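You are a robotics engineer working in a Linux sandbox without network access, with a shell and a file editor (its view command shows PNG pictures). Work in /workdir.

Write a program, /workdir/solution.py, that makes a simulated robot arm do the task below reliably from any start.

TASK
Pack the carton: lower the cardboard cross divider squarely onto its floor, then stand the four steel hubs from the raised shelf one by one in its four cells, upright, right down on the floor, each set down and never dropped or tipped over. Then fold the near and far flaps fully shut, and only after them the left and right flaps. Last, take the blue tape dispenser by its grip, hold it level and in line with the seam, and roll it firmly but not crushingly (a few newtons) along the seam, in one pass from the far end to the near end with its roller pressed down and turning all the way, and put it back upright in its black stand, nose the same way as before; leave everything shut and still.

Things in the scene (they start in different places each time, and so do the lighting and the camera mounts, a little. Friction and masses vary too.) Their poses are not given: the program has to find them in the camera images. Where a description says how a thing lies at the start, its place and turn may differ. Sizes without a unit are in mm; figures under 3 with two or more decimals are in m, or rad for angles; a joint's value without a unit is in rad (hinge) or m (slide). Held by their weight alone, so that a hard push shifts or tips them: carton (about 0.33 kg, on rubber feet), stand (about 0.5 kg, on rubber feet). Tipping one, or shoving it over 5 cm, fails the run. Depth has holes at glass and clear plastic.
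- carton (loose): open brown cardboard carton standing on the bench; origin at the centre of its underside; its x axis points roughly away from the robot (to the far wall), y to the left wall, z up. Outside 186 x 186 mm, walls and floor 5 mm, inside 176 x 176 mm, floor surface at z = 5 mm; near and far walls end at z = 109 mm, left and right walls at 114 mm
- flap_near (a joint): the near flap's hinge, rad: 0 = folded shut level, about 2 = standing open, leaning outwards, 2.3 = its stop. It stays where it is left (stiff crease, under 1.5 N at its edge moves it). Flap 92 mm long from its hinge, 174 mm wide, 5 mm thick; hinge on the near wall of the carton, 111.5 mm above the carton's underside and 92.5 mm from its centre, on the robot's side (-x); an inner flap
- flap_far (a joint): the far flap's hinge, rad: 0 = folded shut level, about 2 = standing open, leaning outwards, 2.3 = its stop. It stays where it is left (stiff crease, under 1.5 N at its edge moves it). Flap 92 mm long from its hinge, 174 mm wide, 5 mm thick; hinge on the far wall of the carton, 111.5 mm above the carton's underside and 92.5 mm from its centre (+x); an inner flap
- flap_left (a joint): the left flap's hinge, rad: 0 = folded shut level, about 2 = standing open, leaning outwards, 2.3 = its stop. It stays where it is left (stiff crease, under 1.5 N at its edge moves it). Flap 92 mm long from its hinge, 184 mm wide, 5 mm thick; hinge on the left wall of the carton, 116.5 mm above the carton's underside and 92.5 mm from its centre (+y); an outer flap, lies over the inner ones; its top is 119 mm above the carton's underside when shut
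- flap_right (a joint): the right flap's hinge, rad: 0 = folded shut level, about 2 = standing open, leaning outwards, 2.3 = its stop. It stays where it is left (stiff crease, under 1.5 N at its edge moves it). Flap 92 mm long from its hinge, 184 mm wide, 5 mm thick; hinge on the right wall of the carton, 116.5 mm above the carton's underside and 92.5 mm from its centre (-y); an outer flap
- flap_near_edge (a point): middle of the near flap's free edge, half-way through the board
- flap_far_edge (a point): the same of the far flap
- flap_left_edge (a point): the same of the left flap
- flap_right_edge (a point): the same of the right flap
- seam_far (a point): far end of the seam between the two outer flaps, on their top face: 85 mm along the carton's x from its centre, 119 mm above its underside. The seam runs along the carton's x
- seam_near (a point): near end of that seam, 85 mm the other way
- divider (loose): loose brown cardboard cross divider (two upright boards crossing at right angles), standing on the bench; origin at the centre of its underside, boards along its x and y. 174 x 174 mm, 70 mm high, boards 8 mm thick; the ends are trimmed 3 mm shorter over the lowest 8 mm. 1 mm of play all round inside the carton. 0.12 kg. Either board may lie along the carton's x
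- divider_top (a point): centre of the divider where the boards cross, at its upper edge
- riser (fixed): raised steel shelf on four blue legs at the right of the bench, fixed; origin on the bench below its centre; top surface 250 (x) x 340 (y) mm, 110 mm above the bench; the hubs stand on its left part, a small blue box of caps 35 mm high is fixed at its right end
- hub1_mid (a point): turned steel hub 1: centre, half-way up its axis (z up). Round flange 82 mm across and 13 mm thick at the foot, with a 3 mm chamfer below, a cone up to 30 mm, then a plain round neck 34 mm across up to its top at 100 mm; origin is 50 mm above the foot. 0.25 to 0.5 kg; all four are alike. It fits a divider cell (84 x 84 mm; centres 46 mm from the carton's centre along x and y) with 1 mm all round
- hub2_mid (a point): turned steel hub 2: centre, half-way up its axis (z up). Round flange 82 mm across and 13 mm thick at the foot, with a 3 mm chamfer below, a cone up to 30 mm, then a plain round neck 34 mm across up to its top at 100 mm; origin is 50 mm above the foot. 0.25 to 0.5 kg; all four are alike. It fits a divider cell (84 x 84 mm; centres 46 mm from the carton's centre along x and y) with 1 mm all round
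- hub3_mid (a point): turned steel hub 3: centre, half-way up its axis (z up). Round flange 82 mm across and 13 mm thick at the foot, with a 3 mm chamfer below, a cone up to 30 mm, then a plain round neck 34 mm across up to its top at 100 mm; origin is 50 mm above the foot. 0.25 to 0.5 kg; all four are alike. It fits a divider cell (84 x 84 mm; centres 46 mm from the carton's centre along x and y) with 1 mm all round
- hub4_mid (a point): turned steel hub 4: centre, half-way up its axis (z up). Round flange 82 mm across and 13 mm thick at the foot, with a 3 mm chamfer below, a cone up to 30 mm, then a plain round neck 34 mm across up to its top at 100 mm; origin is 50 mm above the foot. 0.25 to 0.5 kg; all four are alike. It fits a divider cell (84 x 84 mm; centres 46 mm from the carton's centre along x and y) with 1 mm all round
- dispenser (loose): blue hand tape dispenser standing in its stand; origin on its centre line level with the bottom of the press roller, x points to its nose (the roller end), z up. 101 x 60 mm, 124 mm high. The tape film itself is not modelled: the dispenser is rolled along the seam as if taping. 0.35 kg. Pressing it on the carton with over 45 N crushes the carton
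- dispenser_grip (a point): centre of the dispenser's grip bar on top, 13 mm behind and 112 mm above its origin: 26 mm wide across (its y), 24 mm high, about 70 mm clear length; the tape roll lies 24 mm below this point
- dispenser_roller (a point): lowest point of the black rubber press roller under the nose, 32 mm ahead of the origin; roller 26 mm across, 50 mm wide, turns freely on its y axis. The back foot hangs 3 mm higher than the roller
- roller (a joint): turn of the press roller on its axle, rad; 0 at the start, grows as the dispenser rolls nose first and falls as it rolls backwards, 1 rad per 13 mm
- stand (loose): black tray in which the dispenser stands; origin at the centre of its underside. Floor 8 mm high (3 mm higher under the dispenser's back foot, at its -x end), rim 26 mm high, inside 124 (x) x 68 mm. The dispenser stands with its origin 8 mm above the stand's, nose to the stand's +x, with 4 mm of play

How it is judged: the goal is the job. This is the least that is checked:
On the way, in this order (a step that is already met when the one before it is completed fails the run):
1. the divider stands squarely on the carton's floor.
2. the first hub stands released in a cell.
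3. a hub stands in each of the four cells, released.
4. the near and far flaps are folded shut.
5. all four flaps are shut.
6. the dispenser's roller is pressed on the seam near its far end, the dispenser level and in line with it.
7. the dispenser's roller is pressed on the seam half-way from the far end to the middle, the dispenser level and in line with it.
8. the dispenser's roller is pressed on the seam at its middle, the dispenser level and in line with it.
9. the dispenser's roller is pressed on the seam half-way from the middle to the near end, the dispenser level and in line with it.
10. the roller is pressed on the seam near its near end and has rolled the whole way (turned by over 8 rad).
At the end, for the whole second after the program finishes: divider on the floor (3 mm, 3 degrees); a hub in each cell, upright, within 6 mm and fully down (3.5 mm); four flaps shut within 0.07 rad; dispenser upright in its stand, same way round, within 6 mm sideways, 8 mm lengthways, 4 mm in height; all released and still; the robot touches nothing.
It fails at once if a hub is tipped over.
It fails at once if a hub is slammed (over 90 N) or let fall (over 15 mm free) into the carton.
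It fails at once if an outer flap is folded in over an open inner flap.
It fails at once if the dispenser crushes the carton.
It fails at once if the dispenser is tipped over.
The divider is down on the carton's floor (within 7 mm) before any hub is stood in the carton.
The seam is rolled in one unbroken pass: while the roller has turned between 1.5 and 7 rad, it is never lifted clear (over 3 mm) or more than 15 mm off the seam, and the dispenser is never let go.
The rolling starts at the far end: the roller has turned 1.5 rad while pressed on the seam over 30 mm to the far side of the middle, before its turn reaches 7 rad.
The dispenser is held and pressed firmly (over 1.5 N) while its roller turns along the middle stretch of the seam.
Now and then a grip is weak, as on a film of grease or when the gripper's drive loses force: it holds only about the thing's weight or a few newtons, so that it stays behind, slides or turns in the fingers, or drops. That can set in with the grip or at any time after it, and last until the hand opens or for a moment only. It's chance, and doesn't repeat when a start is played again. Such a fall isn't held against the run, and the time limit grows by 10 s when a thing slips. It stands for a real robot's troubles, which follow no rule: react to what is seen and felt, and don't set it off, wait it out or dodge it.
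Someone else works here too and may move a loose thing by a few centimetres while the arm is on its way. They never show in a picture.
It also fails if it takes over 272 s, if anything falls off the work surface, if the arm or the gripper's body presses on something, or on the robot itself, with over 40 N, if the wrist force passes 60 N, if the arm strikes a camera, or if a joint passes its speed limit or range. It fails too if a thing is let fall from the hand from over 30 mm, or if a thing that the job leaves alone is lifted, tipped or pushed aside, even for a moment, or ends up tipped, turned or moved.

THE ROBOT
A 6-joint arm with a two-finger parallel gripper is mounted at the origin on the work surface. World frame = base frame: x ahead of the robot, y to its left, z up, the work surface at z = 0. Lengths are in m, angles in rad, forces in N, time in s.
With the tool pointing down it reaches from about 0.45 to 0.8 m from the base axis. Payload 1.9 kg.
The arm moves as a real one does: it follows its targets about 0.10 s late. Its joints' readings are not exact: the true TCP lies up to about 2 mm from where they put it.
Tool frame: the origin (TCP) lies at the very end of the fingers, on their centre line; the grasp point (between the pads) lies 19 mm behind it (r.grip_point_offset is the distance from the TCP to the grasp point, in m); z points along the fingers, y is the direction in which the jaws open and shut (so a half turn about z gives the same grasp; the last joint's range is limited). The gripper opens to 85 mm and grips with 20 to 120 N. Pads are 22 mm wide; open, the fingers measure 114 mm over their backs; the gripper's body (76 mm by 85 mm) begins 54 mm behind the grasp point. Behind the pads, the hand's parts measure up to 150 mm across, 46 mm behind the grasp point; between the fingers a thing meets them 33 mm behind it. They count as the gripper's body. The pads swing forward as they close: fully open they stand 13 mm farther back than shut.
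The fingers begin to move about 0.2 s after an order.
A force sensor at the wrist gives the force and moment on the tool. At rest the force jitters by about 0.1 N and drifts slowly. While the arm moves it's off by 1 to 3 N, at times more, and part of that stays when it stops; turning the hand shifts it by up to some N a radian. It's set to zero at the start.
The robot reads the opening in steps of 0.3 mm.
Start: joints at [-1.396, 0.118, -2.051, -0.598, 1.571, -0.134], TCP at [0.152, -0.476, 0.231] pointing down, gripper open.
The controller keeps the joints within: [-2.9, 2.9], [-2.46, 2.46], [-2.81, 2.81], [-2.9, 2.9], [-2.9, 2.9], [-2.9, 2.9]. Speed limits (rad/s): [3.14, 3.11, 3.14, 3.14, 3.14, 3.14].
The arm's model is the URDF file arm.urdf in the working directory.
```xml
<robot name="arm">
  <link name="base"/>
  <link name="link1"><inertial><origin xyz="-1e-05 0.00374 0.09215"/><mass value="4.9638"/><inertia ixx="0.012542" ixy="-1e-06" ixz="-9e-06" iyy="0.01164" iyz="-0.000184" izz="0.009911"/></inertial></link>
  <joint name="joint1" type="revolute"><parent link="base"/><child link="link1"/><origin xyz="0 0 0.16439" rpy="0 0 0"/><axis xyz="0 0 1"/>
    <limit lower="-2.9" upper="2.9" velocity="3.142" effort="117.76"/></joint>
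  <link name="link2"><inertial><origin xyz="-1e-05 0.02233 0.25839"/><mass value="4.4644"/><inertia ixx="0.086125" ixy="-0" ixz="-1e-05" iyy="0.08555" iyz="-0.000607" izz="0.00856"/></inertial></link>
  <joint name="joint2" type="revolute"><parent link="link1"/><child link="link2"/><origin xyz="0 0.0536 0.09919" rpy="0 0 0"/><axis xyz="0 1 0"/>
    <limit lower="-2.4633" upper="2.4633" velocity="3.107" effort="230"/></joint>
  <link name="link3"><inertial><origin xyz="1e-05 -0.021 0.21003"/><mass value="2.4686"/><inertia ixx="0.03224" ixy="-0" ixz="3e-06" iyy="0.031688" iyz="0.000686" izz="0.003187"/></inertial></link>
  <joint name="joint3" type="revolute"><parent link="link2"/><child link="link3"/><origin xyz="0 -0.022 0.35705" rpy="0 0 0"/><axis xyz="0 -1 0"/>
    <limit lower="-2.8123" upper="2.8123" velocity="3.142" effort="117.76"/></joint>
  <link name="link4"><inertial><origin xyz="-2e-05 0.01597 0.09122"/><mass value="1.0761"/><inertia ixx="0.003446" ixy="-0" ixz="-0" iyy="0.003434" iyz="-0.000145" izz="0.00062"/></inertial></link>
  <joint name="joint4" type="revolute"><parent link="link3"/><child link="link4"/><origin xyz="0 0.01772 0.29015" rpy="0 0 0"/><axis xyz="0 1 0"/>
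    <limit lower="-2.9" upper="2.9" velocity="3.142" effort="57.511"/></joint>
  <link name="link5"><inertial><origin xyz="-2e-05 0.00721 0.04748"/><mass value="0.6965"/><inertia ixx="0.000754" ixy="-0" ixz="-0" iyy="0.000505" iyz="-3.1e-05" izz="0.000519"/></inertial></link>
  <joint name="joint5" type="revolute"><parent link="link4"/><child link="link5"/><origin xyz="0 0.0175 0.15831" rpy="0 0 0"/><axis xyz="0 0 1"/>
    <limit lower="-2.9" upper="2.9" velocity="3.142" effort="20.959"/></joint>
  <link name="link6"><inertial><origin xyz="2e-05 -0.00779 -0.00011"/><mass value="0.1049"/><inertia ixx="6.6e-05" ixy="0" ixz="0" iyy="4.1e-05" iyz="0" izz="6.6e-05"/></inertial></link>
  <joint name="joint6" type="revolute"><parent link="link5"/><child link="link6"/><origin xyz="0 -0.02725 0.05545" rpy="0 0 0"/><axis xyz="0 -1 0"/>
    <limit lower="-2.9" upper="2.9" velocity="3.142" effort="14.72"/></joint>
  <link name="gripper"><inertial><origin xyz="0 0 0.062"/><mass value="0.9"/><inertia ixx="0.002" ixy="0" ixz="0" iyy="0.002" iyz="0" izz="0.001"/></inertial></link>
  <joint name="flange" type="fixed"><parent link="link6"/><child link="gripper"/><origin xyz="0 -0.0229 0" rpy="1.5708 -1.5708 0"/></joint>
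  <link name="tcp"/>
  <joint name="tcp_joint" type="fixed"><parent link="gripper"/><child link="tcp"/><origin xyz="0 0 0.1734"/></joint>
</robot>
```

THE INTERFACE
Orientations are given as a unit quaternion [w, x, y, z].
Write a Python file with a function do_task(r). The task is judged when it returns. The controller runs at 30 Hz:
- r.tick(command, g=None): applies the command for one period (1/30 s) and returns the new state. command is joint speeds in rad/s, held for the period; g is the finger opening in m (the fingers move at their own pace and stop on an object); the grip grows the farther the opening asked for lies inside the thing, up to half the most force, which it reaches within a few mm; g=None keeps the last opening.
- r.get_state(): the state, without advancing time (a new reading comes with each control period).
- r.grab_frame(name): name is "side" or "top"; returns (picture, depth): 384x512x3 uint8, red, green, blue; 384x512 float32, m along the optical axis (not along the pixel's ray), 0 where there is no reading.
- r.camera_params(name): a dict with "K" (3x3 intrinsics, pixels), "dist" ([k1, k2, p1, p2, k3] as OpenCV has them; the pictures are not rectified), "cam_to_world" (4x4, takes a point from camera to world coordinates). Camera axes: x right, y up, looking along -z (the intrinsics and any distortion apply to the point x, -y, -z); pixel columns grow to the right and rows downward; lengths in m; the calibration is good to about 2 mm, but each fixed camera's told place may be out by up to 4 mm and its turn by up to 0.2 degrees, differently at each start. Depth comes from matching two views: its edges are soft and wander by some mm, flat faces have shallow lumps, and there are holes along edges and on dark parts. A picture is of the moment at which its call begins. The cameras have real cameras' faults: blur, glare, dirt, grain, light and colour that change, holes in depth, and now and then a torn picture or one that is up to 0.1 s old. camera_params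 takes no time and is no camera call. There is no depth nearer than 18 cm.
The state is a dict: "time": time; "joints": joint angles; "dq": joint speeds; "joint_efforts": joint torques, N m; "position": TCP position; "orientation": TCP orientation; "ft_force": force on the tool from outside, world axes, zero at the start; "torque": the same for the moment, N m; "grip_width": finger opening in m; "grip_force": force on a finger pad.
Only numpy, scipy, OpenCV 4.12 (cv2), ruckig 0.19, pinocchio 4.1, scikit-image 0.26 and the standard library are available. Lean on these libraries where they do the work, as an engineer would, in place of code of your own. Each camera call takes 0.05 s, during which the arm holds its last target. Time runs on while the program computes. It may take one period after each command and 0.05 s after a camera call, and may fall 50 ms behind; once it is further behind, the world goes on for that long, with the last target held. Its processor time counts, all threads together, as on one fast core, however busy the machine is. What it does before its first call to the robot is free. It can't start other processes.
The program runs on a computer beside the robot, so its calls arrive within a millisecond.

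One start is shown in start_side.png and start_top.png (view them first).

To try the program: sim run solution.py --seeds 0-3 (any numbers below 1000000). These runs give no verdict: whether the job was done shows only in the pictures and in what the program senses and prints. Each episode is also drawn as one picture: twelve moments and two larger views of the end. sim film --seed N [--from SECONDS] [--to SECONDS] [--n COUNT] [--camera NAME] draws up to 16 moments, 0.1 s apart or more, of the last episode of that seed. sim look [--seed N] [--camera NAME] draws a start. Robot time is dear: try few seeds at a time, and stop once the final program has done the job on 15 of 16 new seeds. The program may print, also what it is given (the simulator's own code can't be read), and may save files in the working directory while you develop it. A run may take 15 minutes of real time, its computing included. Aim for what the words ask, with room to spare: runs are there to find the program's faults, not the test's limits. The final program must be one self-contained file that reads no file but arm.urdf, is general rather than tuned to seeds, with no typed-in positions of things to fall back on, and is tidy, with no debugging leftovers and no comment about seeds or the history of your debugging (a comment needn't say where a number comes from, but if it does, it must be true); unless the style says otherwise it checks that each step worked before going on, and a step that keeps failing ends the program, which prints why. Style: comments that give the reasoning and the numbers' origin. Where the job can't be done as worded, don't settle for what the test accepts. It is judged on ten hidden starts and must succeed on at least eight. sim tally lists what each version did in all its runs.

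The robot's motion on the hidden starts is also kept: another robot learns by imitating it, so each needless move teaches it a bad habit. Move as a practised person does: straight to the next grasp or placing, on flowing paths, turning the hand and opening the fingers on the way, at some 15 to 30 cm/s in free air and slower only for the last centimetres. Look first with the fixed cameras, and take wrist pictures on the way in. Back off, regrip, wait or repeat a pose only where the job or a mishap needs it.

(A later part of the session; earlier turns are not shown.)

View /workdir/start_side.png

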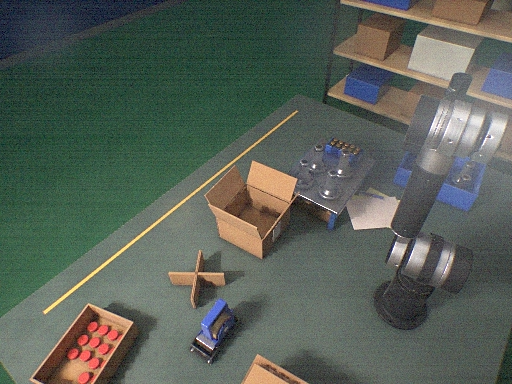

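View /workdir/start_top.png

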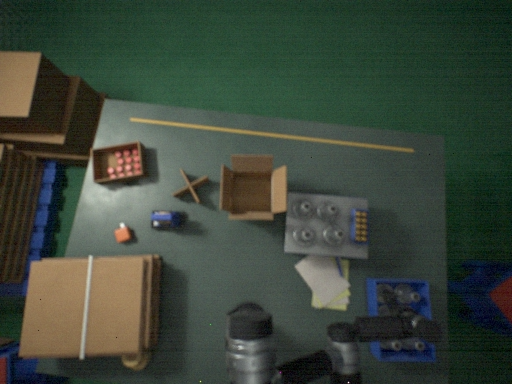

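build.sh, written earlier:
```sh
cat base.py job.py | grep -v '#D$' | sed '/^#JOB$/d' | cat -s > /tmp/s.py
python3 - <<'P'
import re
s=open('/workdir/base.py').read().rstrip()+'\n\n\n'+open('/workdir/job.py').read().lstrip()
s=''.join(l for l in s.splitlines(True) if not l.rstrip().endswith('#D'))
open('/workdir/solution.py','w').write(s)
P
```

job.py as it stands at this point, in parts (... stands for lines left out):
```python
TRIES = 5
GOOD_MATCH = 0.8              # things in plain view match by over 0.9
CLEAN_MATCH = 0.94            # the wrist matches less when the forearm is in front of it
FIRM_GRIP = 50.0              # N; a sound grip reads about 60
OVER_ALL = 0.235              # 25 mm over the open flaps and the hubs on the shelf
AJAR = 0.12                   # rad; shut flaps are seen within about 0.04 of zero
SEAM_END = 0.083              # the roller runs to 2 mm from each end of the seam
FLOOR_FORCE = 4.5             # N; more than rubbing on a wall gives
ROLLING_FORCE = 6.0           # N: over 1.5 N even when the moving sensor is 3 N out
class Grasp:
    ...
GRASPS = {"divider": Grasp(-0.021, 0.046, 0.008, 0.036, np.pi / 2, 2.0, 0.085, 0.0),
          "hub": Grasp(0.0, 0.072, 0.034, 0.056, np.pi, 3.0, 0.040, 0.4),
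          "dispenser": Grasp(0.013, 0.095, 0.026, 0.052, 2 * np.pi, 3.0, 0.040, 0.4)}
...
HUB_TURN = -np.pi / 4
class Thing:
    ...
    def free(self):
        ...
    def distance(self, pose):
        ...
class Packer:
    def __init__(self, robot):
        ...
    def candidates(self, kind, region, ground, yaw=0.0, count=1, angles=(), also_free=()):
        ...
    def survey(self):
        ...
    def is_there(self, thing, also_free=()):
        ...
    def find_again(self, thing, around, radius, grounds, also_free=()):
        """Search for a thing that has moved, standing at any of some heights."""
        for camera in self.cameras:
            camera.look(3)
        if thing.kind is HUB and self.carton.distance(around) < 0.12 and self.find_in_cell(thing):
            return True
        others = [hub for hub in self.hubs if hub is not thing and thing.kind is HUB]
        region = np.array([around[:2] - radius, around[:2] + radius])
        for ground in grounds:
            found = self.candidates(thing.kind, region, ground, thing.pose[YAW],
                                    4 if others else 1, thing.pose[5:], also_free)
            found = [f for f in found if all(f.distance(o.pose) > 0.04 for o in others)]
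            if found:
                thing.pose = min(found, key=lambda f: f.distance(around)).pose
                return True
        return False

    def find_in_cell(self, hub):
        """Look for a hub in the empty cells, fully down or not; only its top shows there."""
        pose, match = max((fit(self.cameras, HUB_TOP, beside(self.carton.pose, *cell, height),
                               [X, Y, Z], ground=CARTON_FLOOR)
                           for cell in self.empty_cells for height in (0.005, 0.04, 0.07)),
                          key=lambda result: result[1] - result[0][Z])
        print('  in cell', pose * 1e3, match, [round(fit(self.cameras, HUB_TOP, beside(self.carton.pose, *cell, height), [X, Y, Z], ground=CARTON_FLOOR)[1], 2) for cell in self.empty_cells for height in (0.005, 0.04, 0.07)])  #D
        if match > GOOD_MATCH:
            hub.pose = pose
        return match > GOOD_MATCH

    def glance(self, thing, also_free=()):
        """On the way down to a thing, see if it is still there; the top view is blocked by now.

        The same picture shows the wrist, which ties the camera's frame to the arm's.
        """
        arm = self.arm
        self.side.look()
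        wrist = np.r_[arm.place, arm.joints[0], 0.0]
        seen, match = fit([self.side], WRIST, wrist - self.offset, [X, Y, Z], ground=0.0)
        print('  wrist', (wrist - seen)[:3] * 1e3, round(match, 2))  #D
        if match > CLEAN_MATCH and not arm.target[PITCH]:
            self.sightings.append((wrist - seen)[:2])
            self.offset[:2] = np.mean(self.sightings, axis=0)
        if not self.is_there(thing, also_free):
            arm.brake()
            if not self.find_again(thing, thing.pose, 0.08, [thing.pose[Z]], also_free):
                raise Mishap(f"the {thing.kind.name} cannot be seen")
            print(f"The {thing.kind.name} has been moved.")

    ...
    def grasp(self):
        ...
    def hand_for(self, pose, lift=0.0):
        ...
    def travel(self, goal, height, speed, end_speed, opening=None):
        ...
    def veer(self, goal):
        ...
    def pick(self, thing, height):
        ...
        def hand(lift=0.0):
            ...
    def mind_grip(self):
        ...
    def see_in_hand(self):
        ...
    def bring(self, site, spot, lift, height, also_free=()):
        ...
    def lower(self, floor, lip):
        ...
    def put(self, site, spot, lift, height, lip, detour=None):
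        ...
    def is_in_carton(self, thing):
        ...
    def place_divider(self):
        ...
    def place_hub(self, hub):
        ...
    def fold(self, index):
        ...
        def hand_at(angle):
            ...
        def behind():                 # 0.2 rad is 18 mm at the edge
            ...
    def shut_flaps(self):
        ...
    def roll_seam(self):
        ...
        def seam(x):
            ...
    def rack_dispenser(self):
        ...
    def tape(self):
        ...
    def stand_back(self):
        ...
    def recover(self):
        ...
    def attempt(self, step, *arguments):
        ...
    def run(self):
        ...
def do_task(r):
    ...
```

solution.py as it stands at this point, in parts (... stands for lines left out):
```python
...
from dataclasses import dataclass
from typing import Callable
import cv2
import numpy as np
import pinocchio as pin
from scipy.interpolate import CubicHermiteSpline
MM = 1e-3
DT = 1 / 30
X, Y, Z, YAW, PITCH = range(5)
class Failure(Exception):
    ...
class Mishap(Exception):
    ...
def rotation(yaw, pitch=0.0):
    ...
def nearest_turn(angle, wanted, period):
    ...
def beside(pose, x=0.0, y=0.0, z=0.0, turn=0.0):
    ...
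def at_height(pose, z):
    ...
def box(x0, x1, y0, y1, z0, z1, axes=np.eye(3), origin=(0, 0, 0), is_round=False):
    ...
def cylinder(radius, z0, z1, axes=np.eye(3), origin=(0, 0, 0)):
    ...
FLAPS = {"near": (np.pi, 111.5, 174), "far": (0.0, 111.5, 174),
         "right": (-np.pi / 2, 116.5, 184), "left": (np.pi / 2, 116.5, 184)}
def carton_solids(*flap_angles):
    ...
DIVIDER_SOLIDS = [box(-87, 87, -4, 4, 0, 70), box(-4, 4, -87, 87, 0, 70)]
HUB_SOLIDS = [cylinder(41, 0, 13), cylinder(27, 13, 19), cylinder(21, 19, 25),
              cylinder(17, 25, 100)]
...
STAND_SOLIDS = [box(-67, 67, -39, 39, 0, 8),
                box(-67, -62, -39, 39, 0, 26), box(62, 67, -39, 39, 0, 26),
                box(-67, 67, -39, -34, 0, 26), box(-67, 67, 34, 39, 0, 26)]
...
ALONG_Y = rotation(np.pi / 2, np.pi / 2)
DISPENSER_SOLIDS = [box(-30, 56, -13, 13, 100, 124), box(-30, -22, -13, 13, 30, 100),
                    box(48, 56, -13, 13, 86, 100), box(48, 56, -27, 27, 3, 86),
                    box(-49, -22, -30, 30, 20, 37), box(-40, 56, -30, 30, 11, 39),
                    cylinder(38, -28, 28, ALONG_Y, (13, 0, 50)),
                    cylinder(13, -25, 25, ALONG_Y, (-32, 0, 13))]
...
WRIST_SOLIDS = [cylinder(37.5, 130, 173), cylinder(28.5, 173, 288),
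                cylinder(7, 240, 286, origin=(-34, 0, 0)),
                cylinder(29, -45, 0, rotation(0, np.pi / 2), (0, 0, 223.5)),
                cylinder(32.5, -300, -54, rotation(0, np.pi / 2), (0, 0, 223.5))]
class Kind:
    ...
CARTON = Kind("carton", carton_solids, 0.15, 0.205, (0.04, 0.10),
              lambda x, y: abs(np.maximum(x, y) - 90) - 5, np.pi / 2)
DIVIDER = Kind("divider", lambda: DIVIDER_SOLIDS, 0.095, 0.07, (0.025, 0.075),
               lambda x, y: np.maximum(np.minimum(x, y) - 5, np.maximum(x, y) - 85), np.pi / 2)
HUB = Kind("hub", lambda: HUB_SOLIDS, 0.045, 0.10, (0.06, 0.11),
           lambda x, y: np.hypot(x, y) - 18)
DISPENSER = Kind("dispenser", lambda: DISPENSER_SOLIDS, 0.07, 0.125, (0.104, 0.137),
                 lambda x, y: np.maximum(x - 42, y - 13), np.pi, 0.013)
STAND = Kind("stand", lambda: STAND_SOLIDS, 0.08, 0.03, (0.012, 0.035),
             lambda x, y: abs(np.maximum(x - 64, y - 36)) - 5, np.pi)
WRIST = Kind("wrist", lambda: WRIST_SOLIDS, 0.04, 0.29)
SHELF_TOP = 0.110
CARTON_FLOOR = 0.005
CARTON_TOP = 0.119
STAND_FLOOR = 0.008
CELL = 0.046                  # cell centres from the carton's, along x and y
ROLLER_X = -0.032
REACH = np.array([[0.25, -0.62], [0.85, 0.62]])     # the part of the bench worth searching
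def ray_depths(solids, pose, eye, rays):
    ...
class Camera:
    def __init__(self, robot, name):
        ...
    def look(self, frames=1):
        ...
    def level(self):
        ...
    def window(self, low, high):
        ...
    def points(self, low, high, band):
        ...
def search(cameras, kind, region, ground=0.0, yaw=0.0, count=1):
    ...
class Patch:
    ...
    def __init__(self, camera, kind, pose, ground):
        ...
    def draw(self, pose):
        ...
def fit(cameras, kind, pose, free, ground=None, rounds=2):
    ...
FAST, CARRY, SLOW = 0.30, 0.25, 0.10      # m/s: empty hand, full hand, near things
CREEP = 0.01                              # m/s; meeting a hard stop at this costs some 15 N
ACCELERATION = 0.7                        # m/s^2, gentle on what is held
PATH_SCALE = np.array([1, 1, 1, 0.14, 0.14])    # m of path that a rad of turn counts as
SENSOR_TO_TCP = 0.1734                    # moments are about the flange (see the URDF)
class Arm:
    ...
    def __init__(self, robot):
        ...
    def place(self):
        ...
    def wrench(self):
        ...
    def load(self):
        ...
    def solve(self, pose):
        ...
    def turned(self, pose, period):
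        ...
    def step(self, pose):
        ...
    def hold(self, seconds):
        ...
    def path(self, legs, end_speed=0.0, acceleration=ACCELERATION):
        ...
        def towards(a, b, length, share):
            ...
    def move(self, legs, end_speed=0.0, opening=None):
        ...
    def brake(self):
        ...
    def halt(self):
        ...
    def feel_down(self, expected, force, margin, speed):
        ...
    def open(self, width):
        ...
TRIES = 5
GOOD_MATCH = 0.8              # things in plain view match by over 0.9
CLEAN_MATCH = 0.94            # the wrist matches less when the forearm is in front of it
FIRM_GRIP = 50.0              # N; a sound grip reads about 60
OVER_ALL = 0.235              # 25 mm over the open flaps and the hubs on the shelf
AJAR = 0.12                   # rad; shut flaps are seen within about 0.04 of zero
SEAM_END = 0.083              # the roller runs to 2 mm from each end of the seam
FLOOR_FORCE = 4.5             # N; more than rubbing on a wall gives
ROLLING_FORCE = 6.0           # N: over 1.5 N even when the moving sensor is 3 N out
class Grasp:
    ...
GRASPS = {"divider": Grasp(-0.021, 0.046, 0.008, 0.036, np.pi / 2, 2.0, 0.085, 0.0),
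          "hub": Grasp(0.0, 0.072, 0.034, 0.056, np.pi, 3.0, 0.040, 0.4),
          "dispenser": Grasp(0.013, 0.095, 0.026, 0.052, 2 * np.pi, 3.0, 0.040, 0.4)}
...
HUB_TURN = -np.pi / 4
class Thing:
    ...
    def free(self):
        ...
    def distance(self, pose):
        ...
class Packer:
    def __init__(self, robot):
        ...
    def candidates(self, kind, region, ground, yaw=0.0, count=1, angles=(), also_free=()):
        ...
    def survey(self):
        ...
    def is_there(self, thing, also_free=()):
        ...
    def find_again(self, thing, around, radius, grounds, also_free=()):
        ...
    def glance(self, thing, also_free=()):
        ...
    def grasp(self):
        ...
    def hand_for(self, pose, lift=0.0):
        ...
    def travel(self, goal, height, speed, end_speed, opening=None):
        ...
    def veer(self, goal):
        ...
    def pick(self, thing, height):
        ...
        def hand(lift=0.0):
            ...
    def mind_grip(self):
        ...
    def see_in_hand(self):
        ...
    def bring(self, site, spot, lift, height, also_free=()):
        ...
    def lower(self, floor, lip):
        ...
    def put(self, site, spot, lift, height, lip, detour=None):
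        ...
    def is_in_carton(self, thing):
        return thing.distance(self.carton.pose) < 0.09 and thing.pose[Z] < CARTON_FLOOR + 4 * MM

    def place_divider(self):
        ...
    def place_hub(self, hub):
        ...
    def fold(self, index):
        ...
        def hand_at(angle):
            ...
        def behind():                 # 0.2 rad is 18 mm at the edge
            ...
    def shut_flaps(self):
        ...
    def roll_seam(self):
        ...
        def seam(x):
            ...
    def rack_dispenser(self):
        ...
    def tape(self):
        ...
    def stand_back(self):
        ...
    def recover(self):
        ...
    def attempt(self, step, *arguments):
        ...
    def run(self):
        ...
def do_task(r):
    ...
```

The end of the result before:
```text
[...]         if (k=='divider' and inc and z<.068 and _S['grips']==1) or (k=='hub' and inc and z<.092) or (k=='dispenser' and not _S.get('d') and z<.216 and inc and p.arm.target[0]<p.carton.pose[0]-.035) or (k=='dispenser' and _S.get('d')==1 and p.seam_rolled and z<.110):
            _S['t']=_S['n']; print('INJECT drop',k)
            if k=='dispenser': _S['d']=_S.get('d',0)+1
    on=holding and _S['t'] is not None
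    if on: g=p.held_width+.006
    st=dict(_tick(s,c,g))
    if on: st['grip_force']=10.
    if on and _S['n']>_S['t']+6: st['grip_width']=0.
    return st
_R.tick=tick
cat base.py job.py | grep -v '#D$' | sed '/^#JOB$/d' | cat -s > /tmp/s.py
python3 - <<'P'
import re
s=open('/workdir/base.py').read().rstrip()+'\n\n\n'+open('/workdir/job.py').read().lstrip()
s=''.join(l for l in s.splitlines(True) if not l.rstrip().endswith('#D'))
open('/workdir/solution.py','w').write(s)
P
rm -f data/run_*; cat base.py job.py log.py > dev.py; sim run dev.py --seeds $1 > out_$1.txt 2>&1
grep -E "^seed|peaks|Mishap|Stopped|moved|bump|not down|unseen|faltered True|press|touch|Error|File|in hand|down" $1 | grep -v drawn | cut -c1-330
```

```bash
cd /workdir && python3 - <<'P'
from ed import Ed
j=Ed('job.py')
j.rep('''        if thing.kind is HUB and self.carton.distance(around) < 0.12 and self.find_in_cell(thing):
            return True
''','''        if self.carton.distance(around) < 0.12 and self.find_in_carton(thing):
            return True
''')
j.between('    def find_in_cell(self, hub):','    def glance(self','''    def find_in_carton(self, thing):
        """Try the places where a thing fits into the carton, whose walls spoil the search."""
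        if thing.kind not in (HUB, DIVIDER):
            return False
        # Of a hub in a cell only the top shows.  Either may have stuck on its way down.
        kind, spots = (HUB_TOP, self.empty_cells) if thing.kind is HUB else (DIVIDER, [(0, 0)])
        results = [fit(self.cameras, kind, beside(self.carton.pose, *spot, height),
                       [*thing.free, Z], ground=CARTON_FLOOR)
                   for spot in spots for height in (CARTON_FLOOR, 0.04, 0.07)]
        print('  in carton', [(np.round(p[:3] * 1e3), round(m, 2)) for p, m in results])  #D
        pose, match = max(results, key=lambda result: result[1])
        if match > GOOD_MATCH:
            thing.pose = pose
        return match > GOOD_MATCH

''')
P
cat ed.py; sed -n 278,290p job.py; cat base.py job.py log.py inj.py > devi.py; sim run devi.py --seeds 23 > outi.txt 2>&1; cut -c1-600 outi.txt
```

```text
class Ed:
    def __init__(s,f): s.f=f; s.s=open(f).read()
    def rep(s,a,b):
        assert s.s.count(a)==1,(s.s.count(a),a)
        s.s=s.s.replace(a,b); open(s.f,'w').write(s.s)
    def between(s,a,b,new):
        i=s.s.index(a); j=s.s.index(b,i) if b else len(s.s)
        s.s=s.s[:i]+new+s.s[j:]; open(s.f,'w').write(s.s)
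        self.in_hand = believed + change
        return True

    def bring(self, site, spot, lift, height, also_free=()):
        """Carry the held thing, its foot at `height`, to `lift` over `spot()`; look at both."""
        self.travel(self.hand_for(spot(), lift), height - self.in_hand[Z], CARRY, 0.04)
        self.may_turn_back = False
        self.glance(site, also_free)
        if not self.see_in_hand():
            self.arm.brake()
            self.side.look(3)
            if not self.see_in_hand():
                raise Mishap(f"the {self.thing.kind.name} is not seen in the hand")
seed 23: ran (96.92 s, 0.3 s of it while the program computed)
  peaks (forces smoothed over 0.04 s; joint_speed as a share of its limit): {'wrist_N': 14.13, 'joint_speed': 0.45}; upsets: ['divider was moved 27 mm at 3.0 s']
  printed:
    0.0   cand carton [580.69 -27.     0.  ] [-0.1   0.    1.99  2.07  2.07  1.97] 0.98
    0.0   cand divider [439.18 221.7    0.  ] [-0.51  0.  ] 0.99
    0.0   cand dispenser [585.72 274.85   8.  ] [-1.61  0.  ] 0.98
    0.0   cand hub [ 432.79 -297.85  110.  ] [0. 0.] 1.0
    0.0   cand hub [ 431.63 -394.9   110.  ] [0. 0.] 0.98
    0.0   cand hub [ 525.96 -296.09  110.  ] [0. 0.] 0.99
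    0.0   cand hub [ 530.43 -426.89  110.  ] [0. 0.] 0.98
    4.1   wrist [0.08 1.51 1.55] 0.97
    4.1   check divider [ 9.02 -1.48  0.24] [] 0.63
    4.2   cand divider [459.06 237.05   0.  ] [-0.5  0. ] 0.97
    4.2 The divider has been moved.
    5.7 gripped divider 6.7 59
    5.7 GRIP 1
    8.5   wrist [-0.75  1.61  2.01] 0.97
    8.5   check carton [-0.61  0.16  0.28] [1.99 2.07 2.07 1.97] 0.96
    8.5   pitch 2.8 1 faltered False
    8.5   in hand divider [-1.51  1.32  1.18] 0.0 0.95 world [-1.37  1.46] 58
    11.5 INJECT drop divider
    11.7 Mishap: the divider slipped out of the fingers.
    12.1   check divider [ 1.85 -3.18 -1.37] [] 0.11
    14.5   in carton [(array([580., -27.,   7.]), np.float64(0.91)), (array([580., -28.,  27.]), np.float64(0.58)), (array([579., -29.,  62.]), np.float64(0.31))]
    15.5   wrist [0.07 0.08 2.1 ] 0.93
    15.5   check hub [-0.28  0.61  0.  ] [] 0.97
    16.5 gripped hub 32.3 61
    16.5 GRIP 2
    18.9   wrist [-0.31  1.17  2.87] 0.98
    18.9   check carton [-0.09  0.03 -0.32] [1.99 2.07 2.07 1.97] 0.94
    18.9   pitch -1.9 1 faltered False
    18.9   in hand hub [-0.74 -0.94 -1.54] 0.0 0.99 world [-1.2  -0.03] 60
    21.4 INJECT drop hub
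    21.7 Mishap: the hub slipped out of the fingers.
    22.1   check hub [-8.18  5.88  0.  ] [] 0.02
    24.5   in carton [(array([629.,  13.,  10.]), np.float64(1.0)), (array([629.,  13.,  37.]), np.float64(0.55)), (array([632.,  12.,  68.]), np.float64(0.37)), (array([544.,  18.,  -2.]), np.float64(0.11)), (array([543.,  18.,  32.]), np.float64(0.19)), (array([542.,  19.,  59.]), np.float64(0.12)), (array([627., -84.,   2.]), np.float64(0.22)), (array([626., -80.,  38.]), np.float64(0.26)), (array([626., -81.,  66.]), np.float64(0.33)), (array([533., -74.,   3.]), np.float64(0.19)), (array([533., -73.,  36.]), np.float64(0.23)), (array([533., -72.,  67.]), np.float64(0.28))]
    26.7   wrist [0.28 1.07 1.78] 1.0
    26.7   check hub [ 3.13 -0.47  0.  ] [] 0.7
    26.8   in carton [(array([631.,  12.,   8.]), np.float64(1.0)), (array([633.,  11.,  35.]), np.float64(0.51)), (array([632.,  12.,  69.]), np.float64(0.43)), (array([544.,  16.,  -1.]), np.float64(0.23)), (array([544.,  16.,  30.]), np.float64(0.3)), (array([541.,  18.,  58.]), np.float64(0.11)), (array([626., -82.,   7.]), np.float64(0.13)), (array([625., -79.,  40.]), np.float64(0.27)), (array([629., -80.,  59.]), np.float64(0.26)), (array([534., -74.,   3.]), np.float64(0.19)), (array([533., -73.,  36.]), np.float64(0.24)), (array([535., -72.,  64.]), np.float64(0.27))]
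    26.8 The hub has been moved.
    28.1 gripped hub 32.3 59
    28.1 GRIP 3
    28.1 INJECT drop hub
    28.1 Mishap: the grip on the hub is weak.
    28.4 Mishap: the hub slipped out of the fingers.
    28.8   check hub [-0.26 -0.7   0.  ] [] 0.86
    31.3   wrist [0.2  0.83 2.91] 0.85
    31.3   check hub [-0.19 -1.08  0.  ] [] 0.98
    32.3 gripped hub 32.3 60
    32.3 GRIP 4
    34.8   wrist [-0.16  1.88  2.82] 0.98
    34.8   check carton [0.11 0.44 0.11] [1.99 2.07 2.07 1.97] 0.92
    34.8   pitch -1.0 1 faltered False
    34.8   in hand hub [-0.72 -0.41 -2.52] 0.0 1.0 world [-0.78  0.3 ] 60
    37.3 INJECT drop hub
    37.5 Mishap: the hub slipped out of the fingers.
    37.9   check hub [-9.66 -5.87  0.  ] [] 0.02
    40.2   in carton [(array([539.,  20.,   6.]), np.float64(1.0)), (array([539.,  20.,  29.]), np.float64(0.58)), (array([540.,  20.,  58.]), np.float64(0.24)), (array([628., -83.,   1.]), np.float64(0.2)), (array([626., -81.,  37.]), np.float64(0.28)), (array([626., -81.,  66.]), np.float64(0.32)), (array([534., -74.,   1.]), np.float64(0.18)), (array([532., -72.,  39.]), np.float64(0.23)), (array([534., -72.,  67.]), np.float64(0.25))]
    41.6   wrist [-0.1   1.31  3.42] 0.81
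    41.6   check hub [0.74 0.19 0.  ] [] 0.96
    42.6 gripped hub 32.3 61
    42.6 GRIP 5
    45.2   wrist [0.72 0.17 2.68] 0.98
    45.2   check carton [-0.32  0.34 -0.47] [1.99 2.07 2.07 1.97] 0.94
    45.2   pitch -2.3 1 faltered False
    45.2   in hand hub [-1.67 -0.02 -0.89] 0.0 1.0 world [-1.08  1.28] 60
    47.7 INJECT drop hub
    48.0 Mishap: the hub slipped out of the fingers.
    48.3   check hub [ 0.06 -0.27  0.  ] [] 0.0
    50.7   in carton [(array([620., -81.,   6.]), np.float64(1.0)), (array([621., -81.,  34.]), np.float64(0.55)), (array([622., -80.,  67.]), np.float64(0.4)), (array([534., -74.,   1.]), np.float64(0.14)), (array([532., -72.,  37.]), np.float64(0.25)), (array([533., -72.,  66.]), np.float64(0.28))]
    51.9   wrist [ 0.06 -0.02  2.4 ] 0.82
    51.9   check hub [ 1.44 -1.35  0.  ] [] 0.98
    52.9 gripped hub 32.3 62
    52.9 GRIP 6
    55.4   wrist [1.48 1.21 2.6 ] 0.98
    55.4   check carton [-0.08 -0.36  0.57] [1.99 2.07 2.07 1.97] 0.93
    55.4   pitch -1.4 1 faltered False
    55.4   in hand hub [-2.42 -0.65 -1.08] 0.0 1.0 world [-2.03  1.47] 61
    57.9 INJECT drop hub
    58.2 Mishap: the hub slipped out of the fingers.
    58.6   check hub [  3.74 -20.02   0.  ] [] 0.07
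    60.9   in carton [(array([529., -70.,   7.]), np.float64(1.0)), (array([528., -69.,  37.]), np.float64(0.5)), (array([529., -69.,  71.]), np.float64(0.34))]
    62.9   wrist [0.54 0.98 2.46] 0.98
    62.9   check carton [ 0.36 -0.48 -0.1 ] [1.96 2.07 2.07 1.97] 0.93
    65.4 flap 0 0.3 [-8.37  1.02 11.98]
    67.1   wrist [-0.82  0.47  1.72] 0.99
    67.1   check carton [-0.06  0.99 -0.11] [-0.02  2.08  2.07  1.97] 0.95
    69.8 flap 1 0.4 [-7.31  2.21  8.74]
    71.8   wrist [0.14 0.02 2.23] 0.99
    71.8   check carton [ 0.47 -0.64  0.26] [-0.01 -0.01  2.05  1.97] 0.95
    74.4 flap 2 0.5 [-8.51  1.46 11.13]
    76.1   wrist [0.42 1.68 1.71] 0.98
    76.1   check carton [-0.44 -0.05  0.07] [-0.01  0.   -0.02  2.05] 0.98
    78.7 flap 3 0.5 [-8.5   0.25 11.27]
    80.4   wrist [-0.05  1.43  1.63] 0.98
    80.4   check dispenser [-1.55  0.41 -0.54] [] 0.96
    81.4 gripped dispenser 25.0 62
    81.4 GRIP 7
    84.1   wrist [0.52 1.23 2.21] 0.98
    84.1   check carton [ 0.2  -0.53  0.32] [-0.01  0.   -0.02 -0.01] 0.98
    84.1   pitch -0.4 1 faltered False
    84.1   in hand dispenser [-0.27  0.46  1.16] 0.0 0.94 world [-0.22  0.48] 62
    85.4 touch [ 0.55 -0.15 -0.74]
    88.7 INJECT drop dispenser
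    88.9 press [ 4.1  3.9  7.5 10.5  9.1  9.4  8.6  8.1  8.   7.7  7.2  4.8  4.7  4.7  3.7  4.3  4.6  4.7  5.8  6.1  6.4  6.5  6.9  7.1  7.2  7.   7.   6.6  6.7  5.9  6.7  6.3  7.   6.3  6.2  6.3] min 3.5023848793273613 [-0.02 -0.23 -0.64]
    89.0 Mishap: the dispenser slipped out of the fingers.
    89.3   check dispenser [-0.99 -0.02  0.53] [] 0.93
    89.9   wrist [0.65 1.66 2.46] 0.98
    89.9   check dispenser [-0.65  0.61 -0.05] [] 0.93
    91.0 gripped dispenser 25.0 63
    91.0 GRIP 8
    93.2   wrist [-1.84  1.1   1.77] 0.99
    93.2   check stand [1.59 1.17 0.2 ] [] 0.95
    93.2   pitch 2.8 1 faltered False
    93.2   in hand dispenser [ 0.96 -0.52 -3.4 ] 0.0 0.94 world [-0.56 -0.94] 62
    94.4 INJECT drop dispenser
    94.6   down 3.9 [-1.67  1.97  7.7 ] bumps 0
    94.6   ended off [-0.  0.]
    95.6   check dispenser [ 1.13  2.24 -0.35] [] 0.97
    95.6 Packed, shut and taped.
seed 23 drawn, picture: /workdir/pics/film_42_23.png
1 run
```

```bash
cd /workdir && python3 - <<'P'
from ed import Ed
j=Ed('job.py')
j.rep('''        return thing.distance(self.carton.pose) < 0.09 and thing.pose[Z] < CARTON_FLOOR + 4 * MM
''','''        # Heights seen down inside the carton come out up to 5 mm too great.
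        return thing.distance(self.carton.pose) < 0.09 and thing.pose[Z] < CARTON_FLOOR + 8 * MM
''')
P
sh build.sh; python3 -m pyflakes solution.py; awk 'length>100' solution.py; grep -n "print(" solution.py; wc -l solution.py
```

View /workdir/pics/film_42_23.png

```text
611:            print(f"The {thing.kind.name} has been moved.")
986:                print(f"Mishap: {mishap}.")
995:        print("Packed, shut and taped.")
1004:            print(f"Stopped: {failure}.")
1004 solution.py
```

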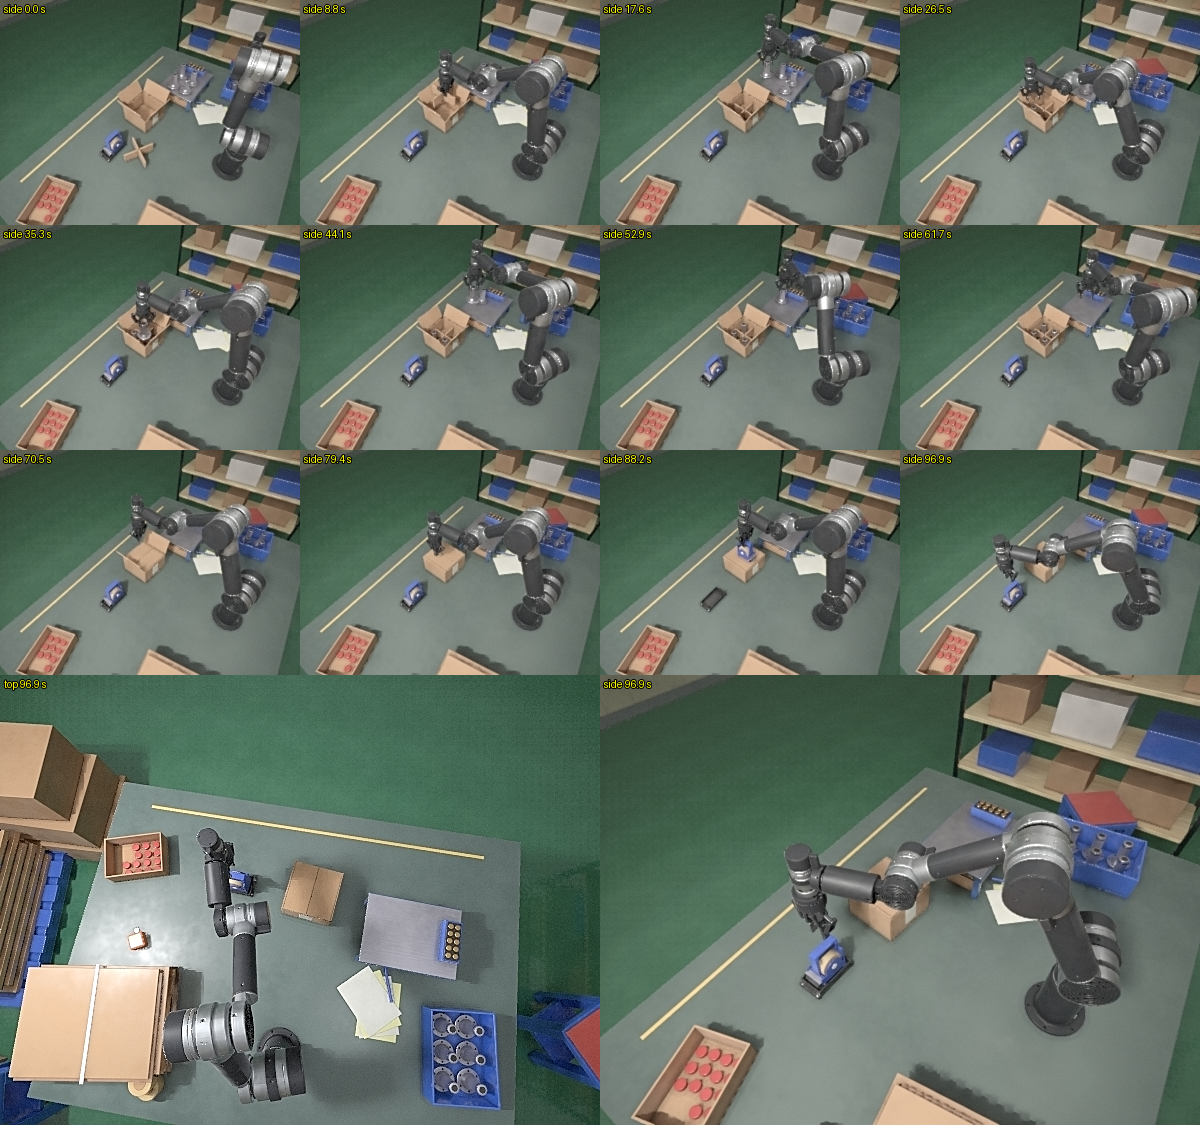

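```bash
cd /workdir && sim run solution.py --seeds 100-103 2>&1 | tee f1.txt
```

```text
seed 100: ran (83.58 s, 0.34 s of it while the program computed)
  peaks (forces smoothed over 0.04 s; joint_speed as a share of its limit): {'wrist_N': 13.7, 'joint_speed': 0.43}
  printed:
    Packed, shut and taped.
seed 101: ran (96.85 s, 0.35 s of it while the program computed)
  peaks (forces smoothed over 0.04 s; joint_speed as a share of its limit): {'wrist_N': 14.68, 'joint_speed': 0.44}
  printed:
    Mishap: the divider has shifted in the fingers.
    Mishap: the hub slipped out of the fingers.
    Packed, shut and taped.
seed 102: ran (82.69 s, 0.33 s of it while the program computed)
  peaks (forces smoothed over 0.04 s; joint_speed as a share of its limit): {'wrist_N': 15.66, 'joint_speed': 0.44}; upsets: ['divider was moved 26 mm at 3.5 s']
  printed:
    The divider has been moved.
    Packed, shut and taped.
seed 103: ran (90.17 s, 0.37 s of it while the program computed)
  peaks (forces smoothed over 0.04 s; joint_speed as a share of its limit): {'wrist_N': 14.42, 'joint_speed': 0.48}; upsets: ['divider was moved 18 mm at 4.0 s']
  printed:
    The divider has been moved.
    Packed, shut and taped.
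seed 100 drawn, picture: /workdir/pics/film_46_100.png
seed 101 drawn, picture: /workdir/pics/film_46_101.png
seed 102 drawn, picture: /workdir/pics/film_46_102.png
seed 103 drawn, picture: /workdir/pics/film_46_103.png
4 run
```

View /workdir/pics/film_46_101.png

```bash
cd /workdir && sim run solution.py --seeds 104-107 2>&1 | tee f2.txt
```

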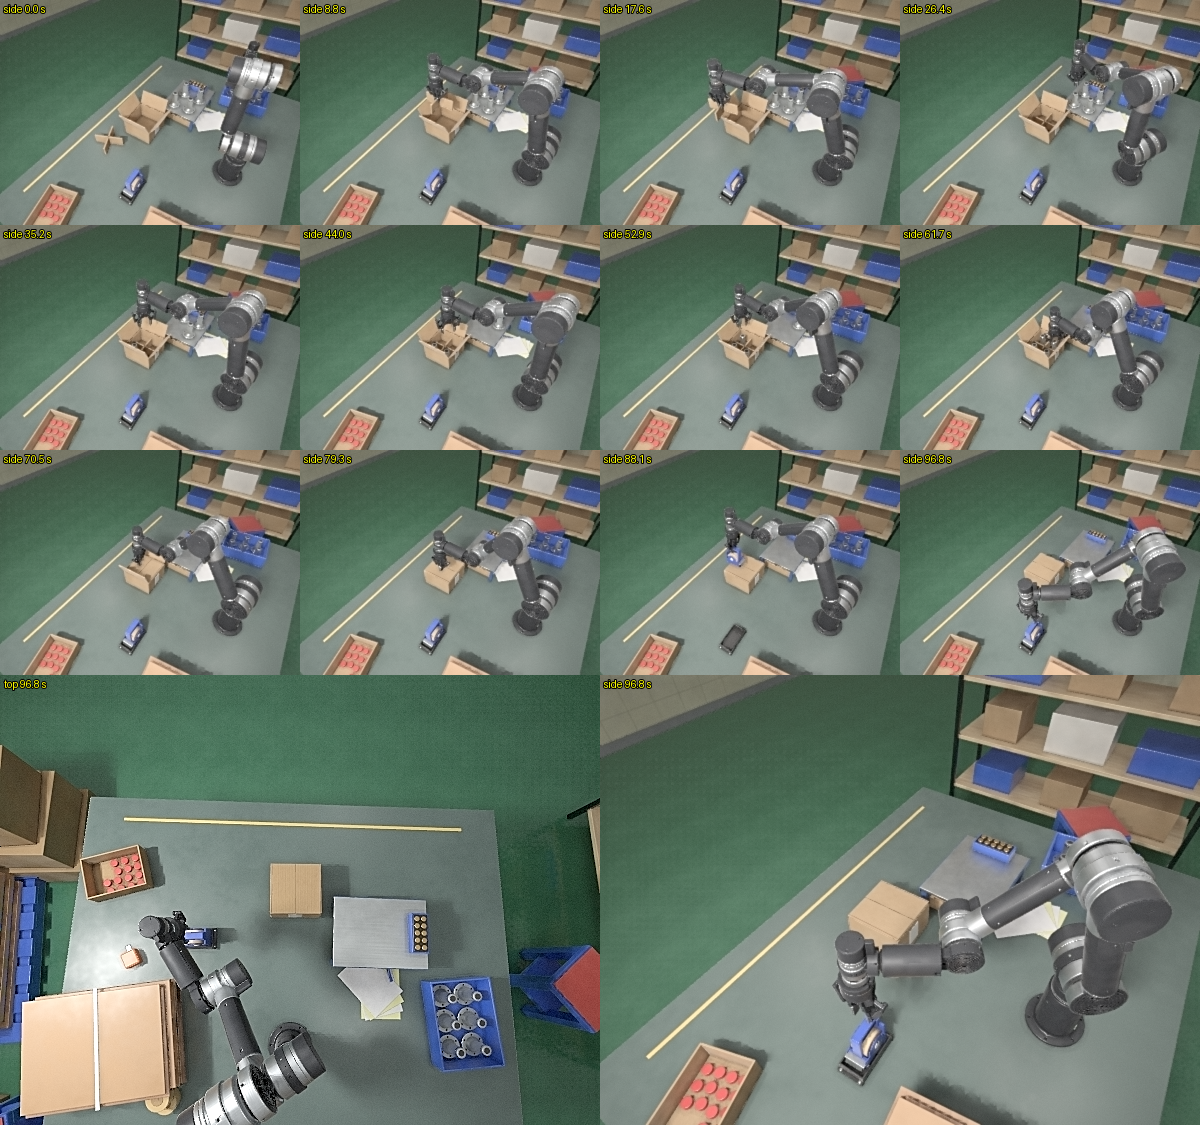

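```text
seed 104: ran (118.18 s, 0.32 s of it while the program computed)
  peaks (forces smoothed over 0.04 s; joint_speed as a share of its limit): {'wrist_N': 14.81, 'joint_speed': 0.46}
  printed:
    Mishap: the divider slipped out of the fingers.
    Mishap: the carton was not felt under the roller.
    Mishap: the dispenser will not go down.
    Mishap: the dispenser will not go down.
    Packed, shut and taped.
seed 105: ran (85.28 s, 0.28 s of it while the program computed)
  peaks (forces smoothed over 0.04 s; joint_speed as a share of its limit): {'wrist_N': 14.09, 'joint_speed': 0.46}; upsets: ['divider was moved 29 mm at 4.1 s']
  printed:
    The divider has been moved.
    Packed, shut and taped.
seed 106: ran (106.06 s, 0.33 s of it while the program computed)
  peaks (forces smoothed over 0.04 s; joint_speed as a share of its limit): {'wrist_N': 15.18, 'joint_speed': 0.48}
  printed:
    Mishap: the divider has shifted in the fingers.
    Mishap: the divider has shifted in the fingers.
    Packed, shut and taped.
seed 107: ran (84.64 s, 0.28 s of it while the program computed)
  peaks (forces smoothed over 0.04 s; joint_speed as a share of its limit): {'wrist_N': 15.92, 'joint_speed': 0.45}
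  printed:
    Packed, shut and taped.
seed 104 drawn, picture: /workdir/pics/film_50_104.png
seed 105 drawn, picture: /workdir/pics/film_50_105.png
seed 106 drawn, picture: /workdir/pics/film_50_106.png
seed 107 drawn, picture: /workdir/pics/film_50_107.png
4 run
```

View /workdir/pics/film_50_104.png

```bash
cd /workdir && sim film --seed 104 --from 76 --to 118 --n 16 --camera side; sim film --seed 106 --from 3 --to 33 --n 16 --camera side
```

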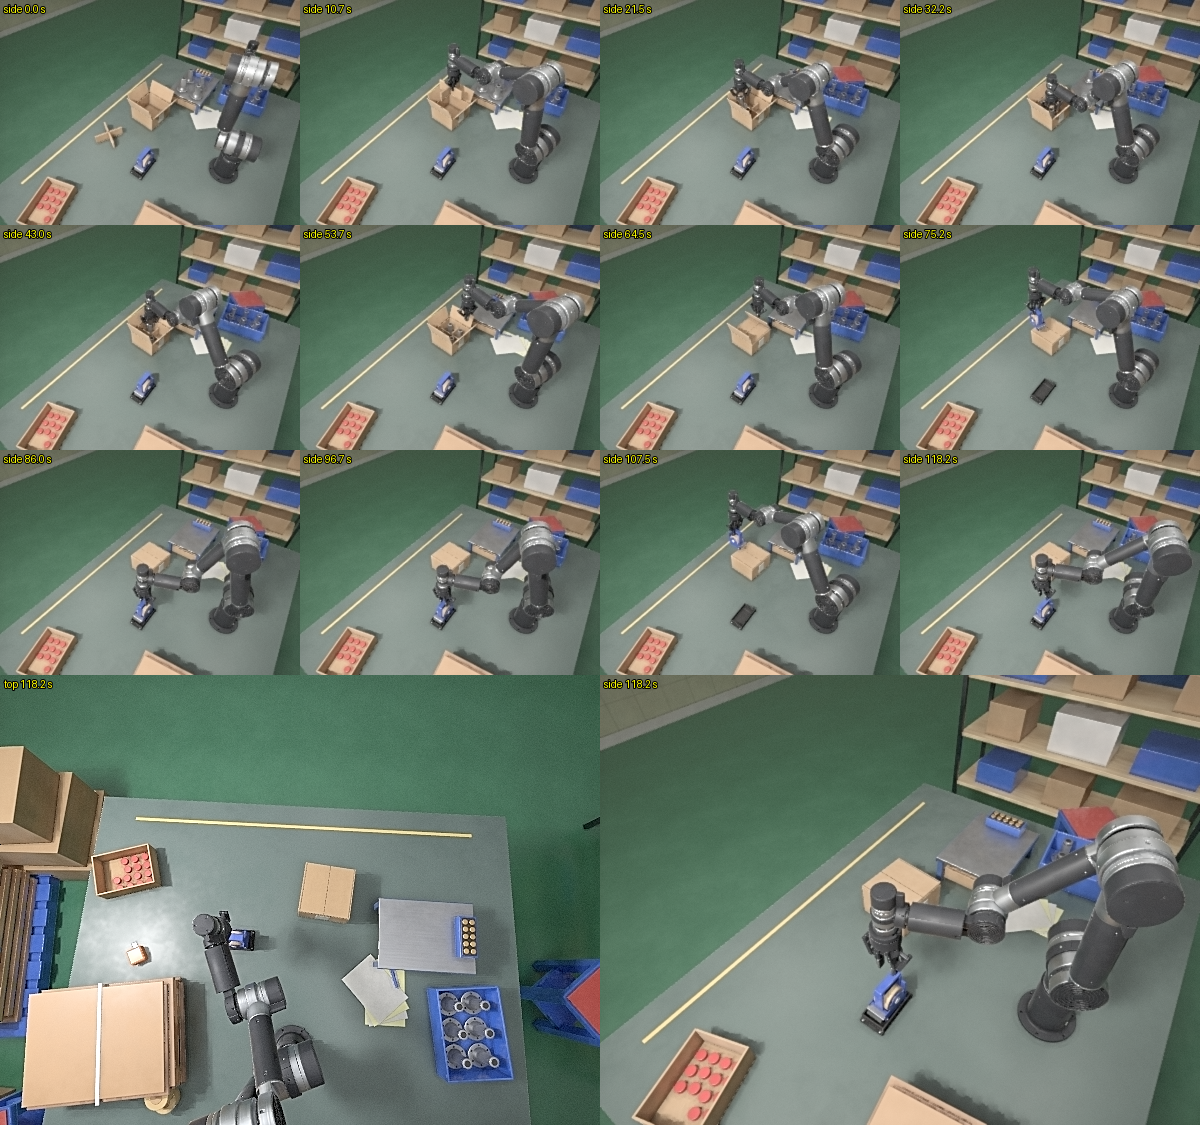

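```text
picture: /workdir/pics/part_4_104.png
picture: /workdir/pics/part_5_106.png
```

View /workdir/pics/part_4_104.png

View /workdir/pics/part_5_106.png

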